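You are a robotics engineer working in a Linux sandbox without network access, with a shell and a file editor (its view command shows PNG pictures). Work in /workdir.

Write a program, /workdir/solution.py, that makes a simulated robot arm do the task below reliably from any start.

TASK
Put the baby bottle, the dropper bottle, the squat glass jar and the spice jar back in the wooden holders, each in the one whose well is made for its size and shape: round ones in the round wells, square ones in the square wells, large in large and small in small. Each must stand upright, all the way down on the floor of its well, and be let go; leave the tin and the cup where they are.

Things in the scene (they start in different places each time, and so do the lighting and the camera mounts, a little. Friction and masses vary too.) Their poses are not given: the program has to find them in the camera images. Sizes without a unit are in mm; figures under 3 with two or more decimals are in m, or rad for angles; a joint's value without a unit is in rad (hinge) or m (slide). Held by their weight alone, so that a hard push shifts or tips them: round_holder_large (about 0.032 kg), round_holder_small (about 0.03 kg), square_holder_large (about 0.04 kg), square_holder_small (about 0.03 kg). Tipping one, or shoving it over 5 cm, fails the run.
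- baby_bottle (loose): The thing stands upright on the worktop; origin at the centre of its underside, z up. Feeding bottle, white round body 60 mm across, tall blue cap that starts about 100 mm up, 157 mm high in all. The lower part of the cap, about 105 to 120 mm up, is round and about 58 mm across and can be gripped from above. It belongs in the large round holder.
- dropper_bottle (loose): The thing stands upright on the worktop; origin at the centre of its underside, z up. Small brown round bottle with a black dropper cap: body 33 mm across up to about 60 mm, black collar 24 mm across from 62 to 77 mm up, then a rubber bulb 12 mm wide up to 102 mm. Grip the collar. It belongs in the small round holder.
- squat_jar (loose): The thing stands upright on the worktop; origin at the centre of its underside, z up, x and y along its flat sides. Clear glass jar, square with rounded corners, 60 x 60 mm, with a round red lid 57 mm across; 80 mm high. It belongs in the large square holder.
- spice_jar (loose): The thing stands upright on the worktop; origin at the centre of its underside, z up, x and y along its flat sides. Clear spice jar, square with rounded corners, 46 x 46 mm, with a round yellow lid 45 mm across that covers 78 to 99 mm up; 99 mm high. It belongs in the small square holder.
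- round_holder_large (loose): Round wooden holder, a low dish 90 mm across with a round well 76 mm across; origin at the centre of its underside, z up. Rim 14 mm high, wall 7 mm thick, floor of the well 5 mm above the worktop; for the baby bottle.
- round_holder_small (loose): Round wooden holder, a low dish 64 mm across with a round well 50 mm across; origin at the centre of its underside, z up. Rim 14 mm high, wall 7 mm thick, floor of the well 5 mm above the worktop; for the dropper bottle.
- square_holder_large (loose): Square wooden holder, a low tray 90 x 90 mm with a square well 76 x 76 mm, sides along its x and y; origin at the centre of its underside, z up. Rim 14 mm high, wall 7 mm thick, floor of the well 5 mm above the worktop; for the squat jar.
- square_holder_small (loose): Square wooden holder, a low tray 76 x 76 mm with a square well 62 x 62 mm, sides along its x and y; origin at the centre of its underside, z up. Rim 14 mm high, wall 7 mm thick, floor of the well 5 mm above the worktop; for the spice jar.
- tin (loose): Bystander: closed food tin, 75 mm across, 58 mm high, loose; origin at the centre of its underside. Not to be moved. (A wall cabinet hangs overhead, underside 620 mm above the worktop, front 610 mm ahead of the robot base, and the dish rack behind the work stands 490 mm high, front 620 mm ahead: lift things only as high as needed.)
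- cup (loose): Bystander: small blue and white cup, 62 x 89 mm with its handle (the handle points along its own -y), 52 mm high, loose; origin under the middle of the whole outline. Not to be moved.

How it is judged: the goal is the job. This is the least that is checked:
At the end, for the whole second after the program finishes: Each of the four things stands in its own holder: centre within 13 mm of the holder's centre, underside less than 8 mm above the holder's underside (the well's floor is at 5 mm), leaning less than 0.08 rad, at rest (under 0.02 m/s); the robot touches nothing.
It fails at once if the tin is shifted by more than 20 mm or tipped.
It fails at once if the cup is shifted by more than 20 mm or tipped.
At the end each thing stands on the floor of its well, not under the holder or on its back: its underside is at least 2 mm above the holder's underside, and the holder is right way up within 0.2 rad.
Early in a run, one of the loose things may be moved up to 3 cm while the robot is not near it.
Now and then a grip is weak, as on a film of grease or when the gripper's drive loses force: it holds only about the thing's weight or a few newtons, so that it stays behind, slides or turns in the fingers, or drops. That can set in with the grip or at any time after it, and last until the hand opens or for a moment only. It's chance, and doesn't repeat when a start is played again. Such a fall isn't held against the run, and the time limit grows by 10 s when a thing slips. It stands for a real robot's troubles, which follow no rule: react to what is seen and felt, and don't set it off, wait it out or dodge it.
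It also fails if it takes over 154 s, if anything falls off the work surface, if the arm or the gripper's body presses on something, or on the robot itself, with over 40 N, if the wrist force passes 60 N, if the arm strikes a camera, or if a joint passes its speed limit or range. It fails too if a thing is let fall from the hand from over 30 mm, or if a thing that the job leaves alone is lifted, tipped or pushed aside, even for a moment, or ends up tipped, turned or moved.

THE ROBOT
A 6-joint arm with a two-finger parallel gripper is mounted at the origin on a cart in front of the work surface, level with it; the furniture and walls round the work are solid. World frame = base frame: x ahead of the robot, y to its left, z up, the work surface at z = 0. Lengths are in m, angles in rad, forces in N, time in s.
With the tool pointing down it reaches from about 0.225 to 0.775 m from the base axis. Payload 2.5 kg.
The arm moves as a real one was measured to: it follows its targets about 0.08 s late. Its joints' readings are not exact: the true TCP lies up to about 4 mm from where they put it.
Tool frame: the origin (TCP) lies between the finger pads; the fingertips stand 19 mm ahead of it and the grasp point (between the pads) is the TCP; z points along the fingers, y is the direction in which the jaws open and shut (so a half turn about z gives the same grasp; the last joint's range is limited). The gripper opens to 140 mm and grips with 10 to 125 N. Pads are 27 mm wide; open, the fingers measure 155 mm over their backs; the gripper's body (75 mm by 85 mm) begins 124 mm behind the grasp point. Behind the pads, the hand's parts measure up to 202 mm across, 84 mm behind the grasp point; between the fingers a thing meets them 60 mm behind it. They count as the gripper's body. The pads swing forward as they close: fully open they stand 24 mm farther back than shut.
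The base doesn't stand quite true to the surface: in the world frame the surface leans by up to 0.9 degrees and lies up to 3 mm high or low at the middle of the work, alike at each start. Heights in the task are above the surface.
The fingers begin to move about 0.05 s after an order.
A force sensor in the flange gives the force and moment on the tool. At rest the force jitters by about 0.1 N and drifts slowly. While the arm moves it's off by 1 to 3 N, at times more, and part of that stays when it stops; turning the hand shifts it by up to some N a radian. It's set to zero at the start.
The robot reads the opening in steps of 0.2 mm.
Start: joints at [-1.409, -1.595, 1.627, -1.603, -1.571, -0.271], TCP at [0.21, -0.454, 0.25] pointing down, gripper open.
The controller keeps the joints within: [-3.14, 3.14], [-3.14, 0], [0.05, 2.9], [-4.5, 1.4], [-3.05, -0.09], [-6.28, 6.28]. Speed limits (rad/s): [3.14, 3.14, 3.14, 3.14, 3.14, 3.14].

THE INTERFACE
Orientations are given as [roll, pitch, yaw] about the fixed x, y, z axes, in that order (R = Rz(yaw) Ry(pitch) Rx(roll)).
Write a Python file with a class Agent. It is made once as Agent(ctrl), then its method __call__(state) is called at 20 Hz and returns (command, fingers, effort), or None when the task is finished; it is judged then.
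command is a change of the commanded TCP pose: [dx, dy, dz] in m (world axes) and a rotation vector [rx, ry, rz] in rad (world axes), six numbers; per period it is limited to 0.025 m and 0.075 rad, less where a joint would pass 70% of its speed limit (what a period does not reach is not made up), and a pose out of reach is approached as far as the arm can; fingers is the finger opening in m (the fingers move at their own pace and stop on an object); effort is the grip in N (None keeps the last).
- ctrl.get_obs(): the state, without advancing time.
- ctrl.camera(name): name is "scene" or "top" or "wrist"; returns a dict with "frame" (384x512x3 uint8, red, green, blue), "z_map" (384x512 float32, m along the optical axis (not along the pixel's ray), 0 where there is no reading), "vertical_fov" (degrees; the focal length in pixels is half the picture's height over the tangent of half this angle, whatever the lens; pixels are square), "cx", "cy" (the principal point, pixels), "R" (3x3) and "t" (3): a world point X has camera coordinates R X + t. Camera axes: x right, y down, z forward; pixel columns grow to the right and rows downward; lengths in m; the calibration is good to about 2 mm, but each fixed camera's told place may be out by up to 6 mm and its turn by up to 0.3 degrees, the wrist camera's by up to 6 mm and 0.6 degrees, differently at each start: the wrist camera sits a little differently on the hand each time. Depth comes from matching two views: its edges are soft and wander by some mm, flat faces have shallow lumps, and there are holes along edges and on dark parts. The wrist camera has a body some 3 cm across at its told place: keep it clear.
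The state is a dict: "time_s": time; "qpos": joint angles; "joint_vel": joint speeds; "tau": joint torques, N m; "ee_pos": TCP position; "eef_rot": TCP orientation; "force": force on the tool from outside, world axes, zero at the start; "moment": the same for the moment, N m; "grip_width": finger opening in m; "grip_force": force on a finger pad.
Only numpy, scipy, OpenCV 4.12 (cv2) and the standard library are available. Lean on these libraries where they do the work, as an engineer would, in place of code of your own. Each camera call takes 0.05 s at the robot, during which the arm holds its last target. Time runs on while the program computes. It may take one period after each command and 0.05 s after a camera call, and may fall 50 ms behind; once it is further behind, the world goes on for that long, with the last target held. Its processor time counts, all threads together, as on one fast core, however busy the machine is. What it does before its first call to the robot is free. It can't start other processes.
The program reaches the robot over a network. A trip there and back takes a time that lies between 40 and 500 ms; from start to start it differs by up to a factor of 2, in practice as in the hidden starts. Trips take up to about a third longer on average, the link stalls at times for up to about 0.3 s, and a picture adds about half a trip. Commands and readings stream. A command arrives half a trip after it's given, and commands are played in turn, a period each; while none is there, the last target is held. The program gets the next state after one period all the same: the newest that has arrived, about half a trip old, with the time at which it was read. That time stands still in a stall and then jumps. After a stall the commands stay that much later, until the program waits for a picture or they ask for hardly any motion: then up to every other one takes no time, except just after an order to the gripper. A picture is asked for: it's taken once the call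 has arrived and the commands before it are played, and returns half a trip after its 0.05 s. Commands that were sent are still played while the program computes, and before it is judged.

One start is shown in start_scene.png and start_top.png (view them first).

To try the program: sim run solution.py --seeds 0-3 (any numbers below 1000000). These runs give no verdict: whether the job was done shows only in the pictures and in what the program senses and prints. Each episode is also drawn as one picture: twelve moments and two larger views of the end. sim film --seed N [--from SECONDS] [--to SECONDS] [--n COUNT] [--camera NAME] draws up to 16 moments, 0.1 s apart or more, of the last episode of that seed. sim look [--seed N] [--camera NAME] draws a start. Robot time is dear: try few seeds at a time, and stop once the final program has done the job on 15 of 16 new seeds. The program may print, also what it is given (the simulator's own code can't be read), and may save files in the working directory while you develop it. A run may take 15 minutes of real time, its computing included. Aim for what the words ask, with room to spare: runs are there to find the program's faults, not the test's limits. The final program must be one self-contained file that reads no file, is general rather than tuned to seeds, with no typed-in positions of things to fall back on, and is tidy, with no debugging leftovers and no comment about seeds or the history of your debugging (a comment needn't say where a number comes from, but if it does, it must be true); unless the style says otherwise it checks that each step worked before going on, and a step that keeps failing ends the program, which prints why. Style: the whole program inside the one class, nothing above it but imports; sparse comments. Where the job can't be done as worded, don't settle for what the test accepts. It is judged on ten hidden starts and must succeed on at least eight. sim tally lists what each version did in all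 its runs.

View /workdir/start_scene.png

View /workdir/start_top.png

```bash
cd /workdir; ls -la; sim --help; sim run --help; sim look --help; sim film --help; nproc; python3 -c "import matplotlib; print('mpl')"
```

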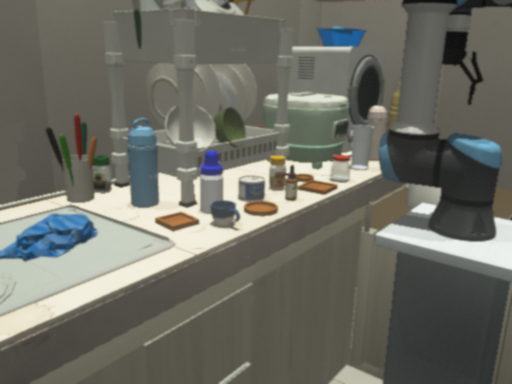

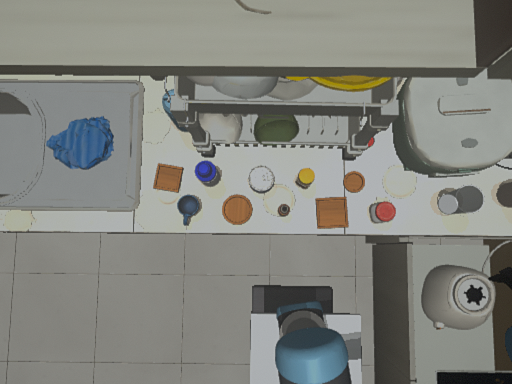

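```text
total 492
drwxr-xr-x  3 agent agent   4096 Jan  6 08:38 .
drwxr-xr-x 23 root  root    4096 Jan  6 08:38 ..
drwxr-xr-x  2 agent agent   4096 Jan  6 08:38 pics
-rw-r--r--  1 agent agent 243369 Jan  1  1970 start_scene.png
-rw-r--r--  1 agent agent 245193 Jan  1  1970 start_top.png
usage: sim [-h] {run,look,film,tally} ...

positional arguments:
  {run,look,film,tally}

options:
  -h, --help            show this help message and exit
usage: sim run [-h] [--seeds SEEDS] [--film] program

positional arguments:
  program

options:
  -h, --help     show this help message and exit
  --seeds SEEDS
  --film
usage: sim look [-h] [--seed SEED] [--camera CAMERA]

options:
  -h, --help       show this help message and exit
  --seed SEED
  --camera CAMERA
usage: sim film [-h] [--seed SEED] [--from START] [--to STOP] [--n N]
                [--camera CAMERA]

options:
  -h, --help       show this help message and exit
  --seed SEED
  --from START
  --to STOP
  --n N
  --camera CAMERA
4
Traceback (most recent call last):
  File "<string>", line 1, in <module>
    import matplotlib; print('mpl')
    ^^^^^^^^^^^^^^^^^
ModuleNotFoundError: No module named 'matplotlib'
```

```bash
cd /workdir; ls pics; for s in 1 2 3 4 5 6; do sim look --seed $s --camera top; done; sim look --seed 1 --camera wrist; sim look --seed 1; ls pics; python3 -c "import cv2,scipy,numpy;print(cv2.__version__,scipy.__version__,numpy.__version__)"
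```

```text
picture: /workdir/pics/look_1.png
picture: /workdir/pics/look_2.png
picture: /workdir/pics/look_3.png
picture: /workdir/pics/look_4.png
picture: /workdir/pics/look_5.png
picture: /workdir/pics/look_6.png
picture: /workdir/pics/look_7.png
picture: /workdir/pics/look_8.png
look_1.png
look_2.png
look_3.png
look_4.png
look_5.png
look_6.png
look_7.png
look_8.png
4.12.0 1.16.1 2.3.5
```

```bash
cd /workdir; python3 -c "
import cv2,numpy as np
ims=[cv2.imread(f'pics/look_{i}.png') for i in range(1,9)]
print([i.shape for i in ims])
ims=[cv2.resize(i,(768,576)) for i in ims]
cv2.imwrite('m.png',np.vstack([np.hstack(ims[k:k+2]) for k in (0,2,4,6)]))"
```

View /workdir/m.png

```text
[(384, 512, 3), (384, 512, 3), (384, 512, 3), (384, 512, 3), (384, 512, 3), (384, 512, 3), (384, 512, 3), (384, 512, 3)]
```

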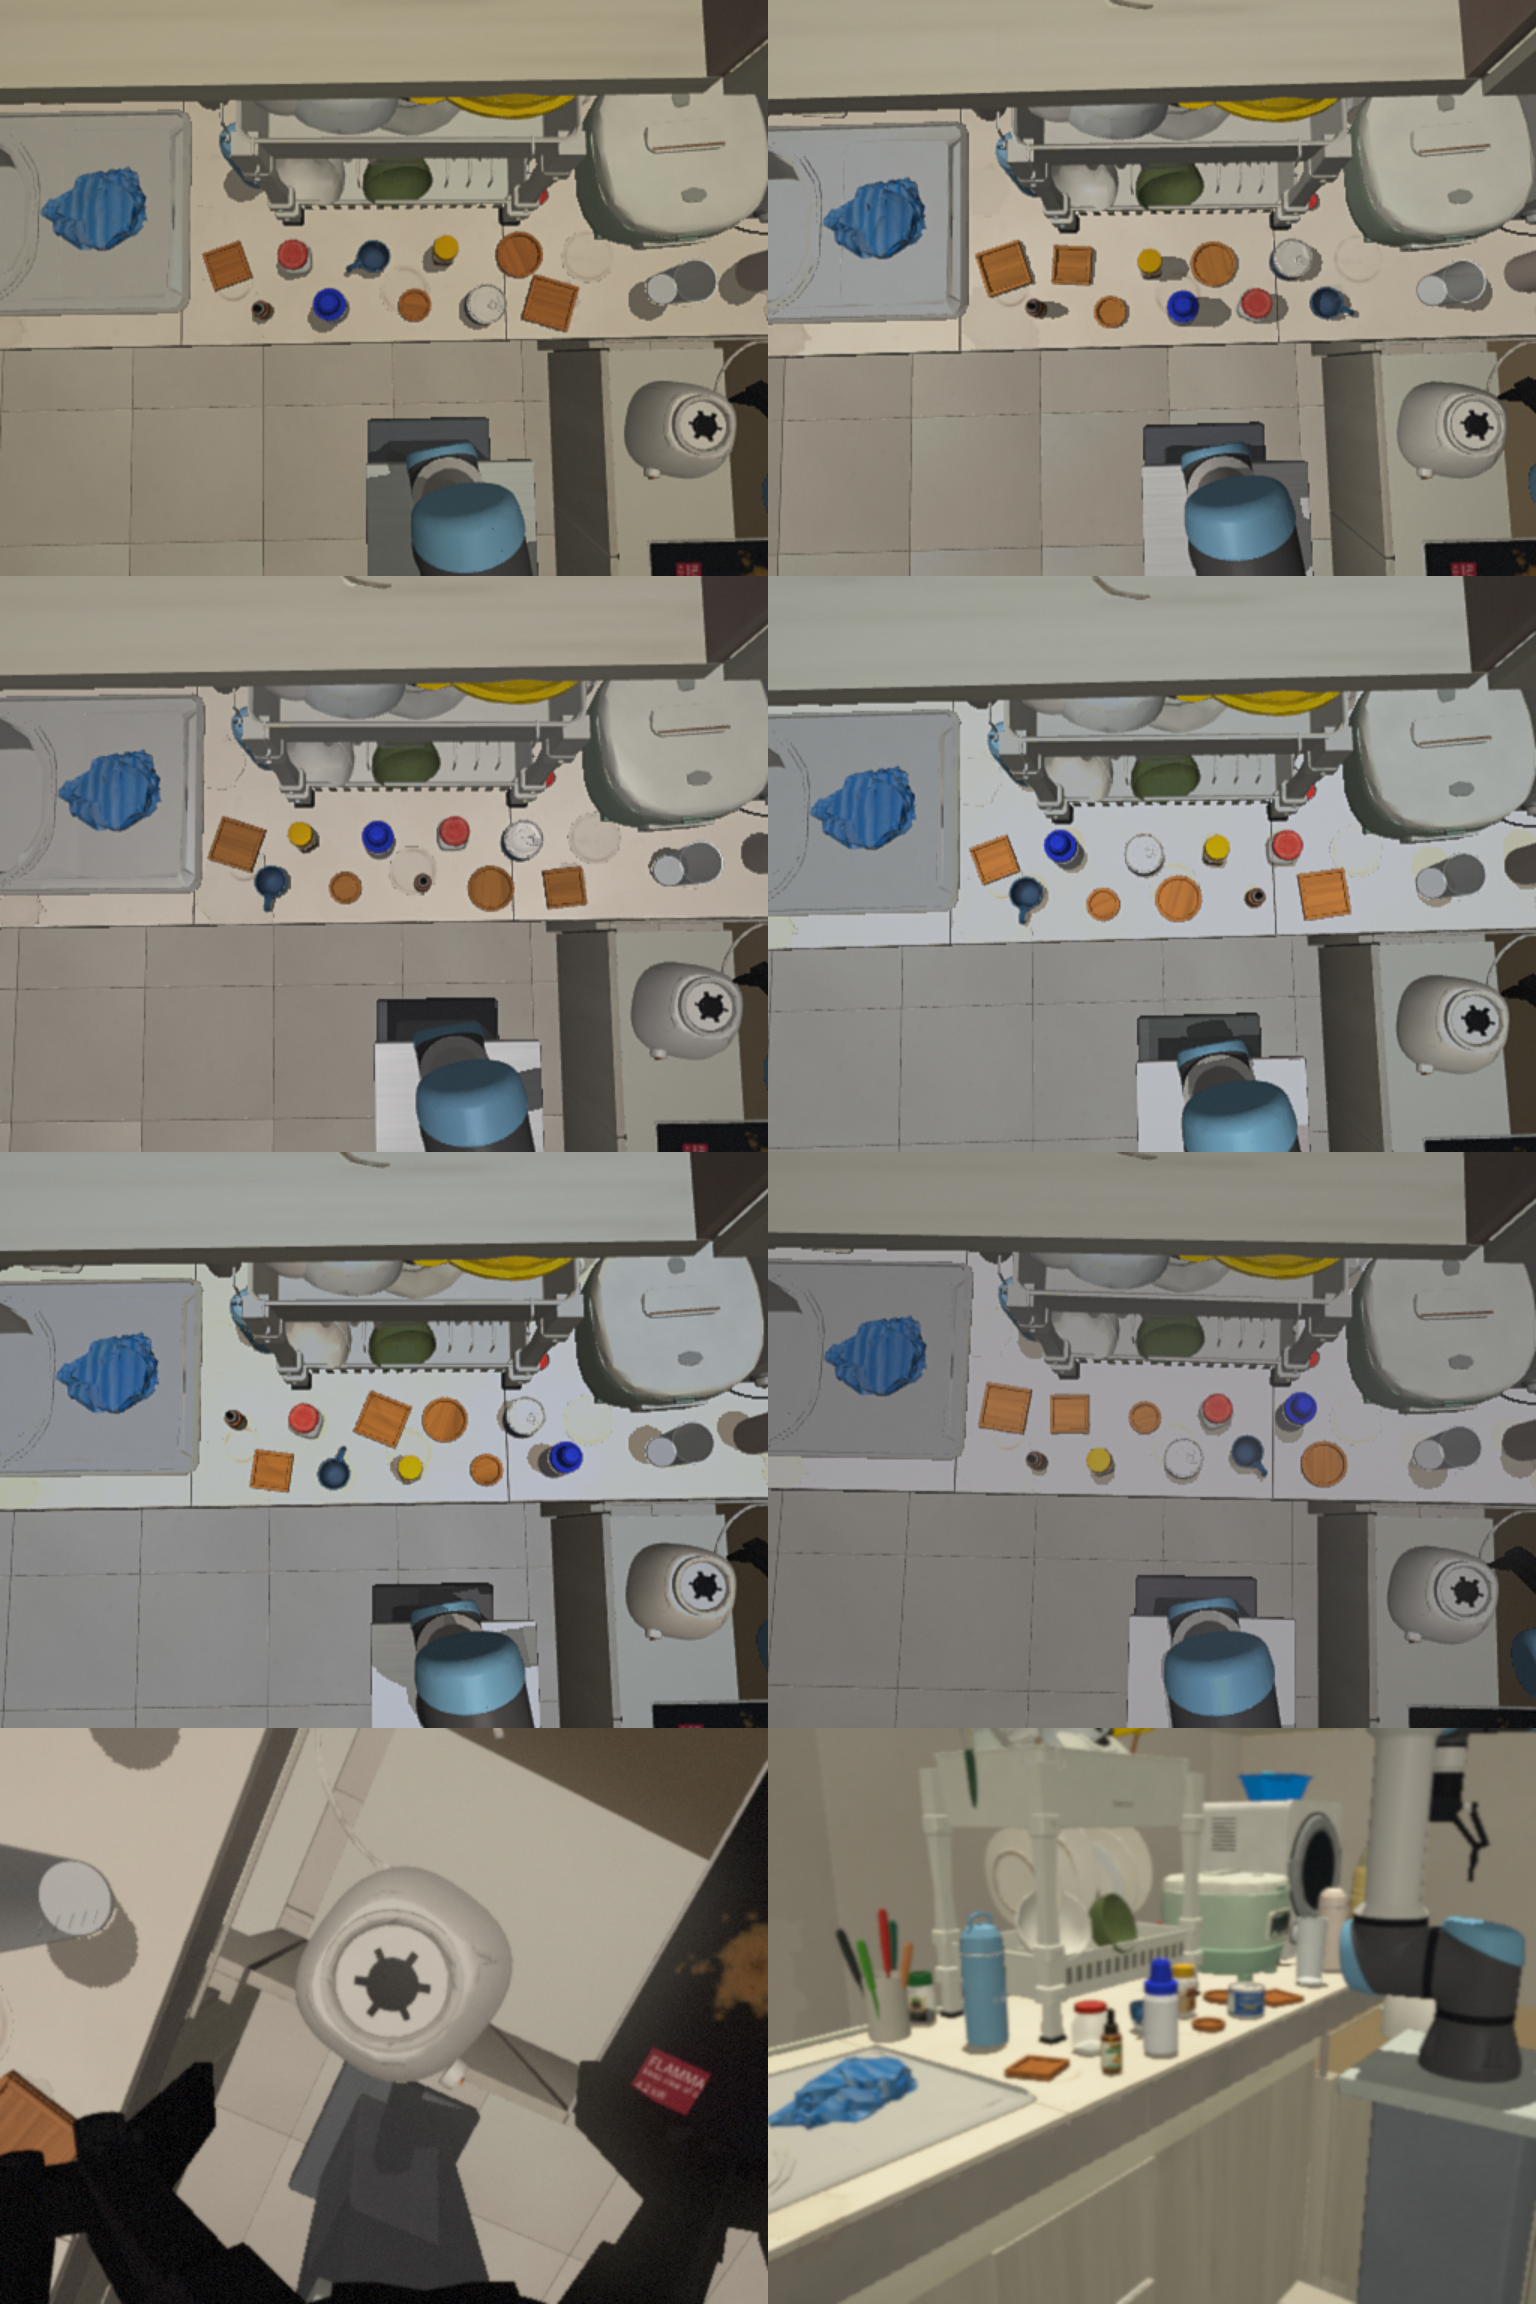

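```bash
cd /workdir; mkdir -p d; cat > probe0.py <<'E'
import numpy as np, pickle, time
class Agent:
    def __init__(s, ctrl):
        s.c=ctrl; s.n=0
    def __call__(s, st):
        s.n+=1
        if s.n==1:
            print(st)
            d={}
            for k in ('top','scene','wrist'):
                d[k]=s.c.camera(k); print(k, s.c.get_obs()['time_s'])
            d['st']=st
            pickle.dump(d,open('d/p0_%d.pkl'%int(time.time()*1000%1e8),'wb'))
        print(st['time_s'])
        if s.n>5: return None
        return np.zeros(6),0.14,None
E
sim run probe0.py --seeds 1-2; ls d
```

```text
seed 1: ran (1.98 s)
  peaks (forces smoothed over 0.04 s; joint_speed as a share of its limit): {'wrist_N': 0.03, 'joint_speed': 0.0}
  printed:
    {'time_s': 0.0, 'qpos': array([-1.409304, -1.5945  ,  1.6272  , -1.6035  , -1.5708  , -0.271296]), 'joint_vel': array([-0.00013242,  0.00067664, -0.00202013, -0.00037757,  0.00229578,
            0.00168471]), 'tau': array([  0.24046588, -22.96139333, -23.65970458,  -2.67800849,
             0.06670847,   0.04933792]), 'ee_pos': array([ 0.20971142, -0.45390476,  0.25019886]), 'eef_rot': array([ 3.14158813e+00, -2.55450898e-06, -1.13800800e+00]), 'force': array([0., 0., 0.]), 'moment': array([0.00776821, 0.00517851, 0.00292715]), 'grip_force': 0.0, 'grip_width': 0.14007}
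    top 0.1
    scene 0.2417
    wrist 0.375
    0.0
    0.425
    0.475
    0.525
    0.575
    0.625
seed 2: ran (2.21 s)
  peaks (forces smoothed over 0.04 s; joint_speed as a share of its limit): {'wrist_N': 0.03, 'joint_speed': 0.0}
  printed:
    {'time_s': 0.0, 'qpos': array([-1.409292, -1.5945  ,  1.6272  , -1.6035  , -1.5708  , -0.271296]), 'joint_vel': array([-0.00040525, -0.00068929,  0.00123932,  0.00050283,  0.00123571,
           -0.00183289]), 'tau': array([ 2.29156540e-01, -2.30081386e+01, -2.36880236e+01, -2.68694110e+00,
            1.29196886e-02, -3.82454494e-02]), 'ee_pos': array([ 0.20971686, -0.45390224,  0.25019886]), 'eef_rot': array([ 3.14158813e+00, -2.55450898e-06, -1.13799600e+00]), 'force': array([0., 0., 0.]), 'moment': array([-0.00011925,  0.00112855,  0.00085103]), 'grip_force': 0.0, 'grip_width': 0.14007}
    top 0.15
    scene 0.35
    wrist 0.55
    0.0
    0.6
    0.65
    0.7
    0.75
    0.8
seed 1 drawn, picture: /workdir/pics/film_2_1.png
seed 2 drawn, picture: /workdir/pics/film_2_2.png
2 run
p0_24824972.pkl
p0_24825037.pkl
```

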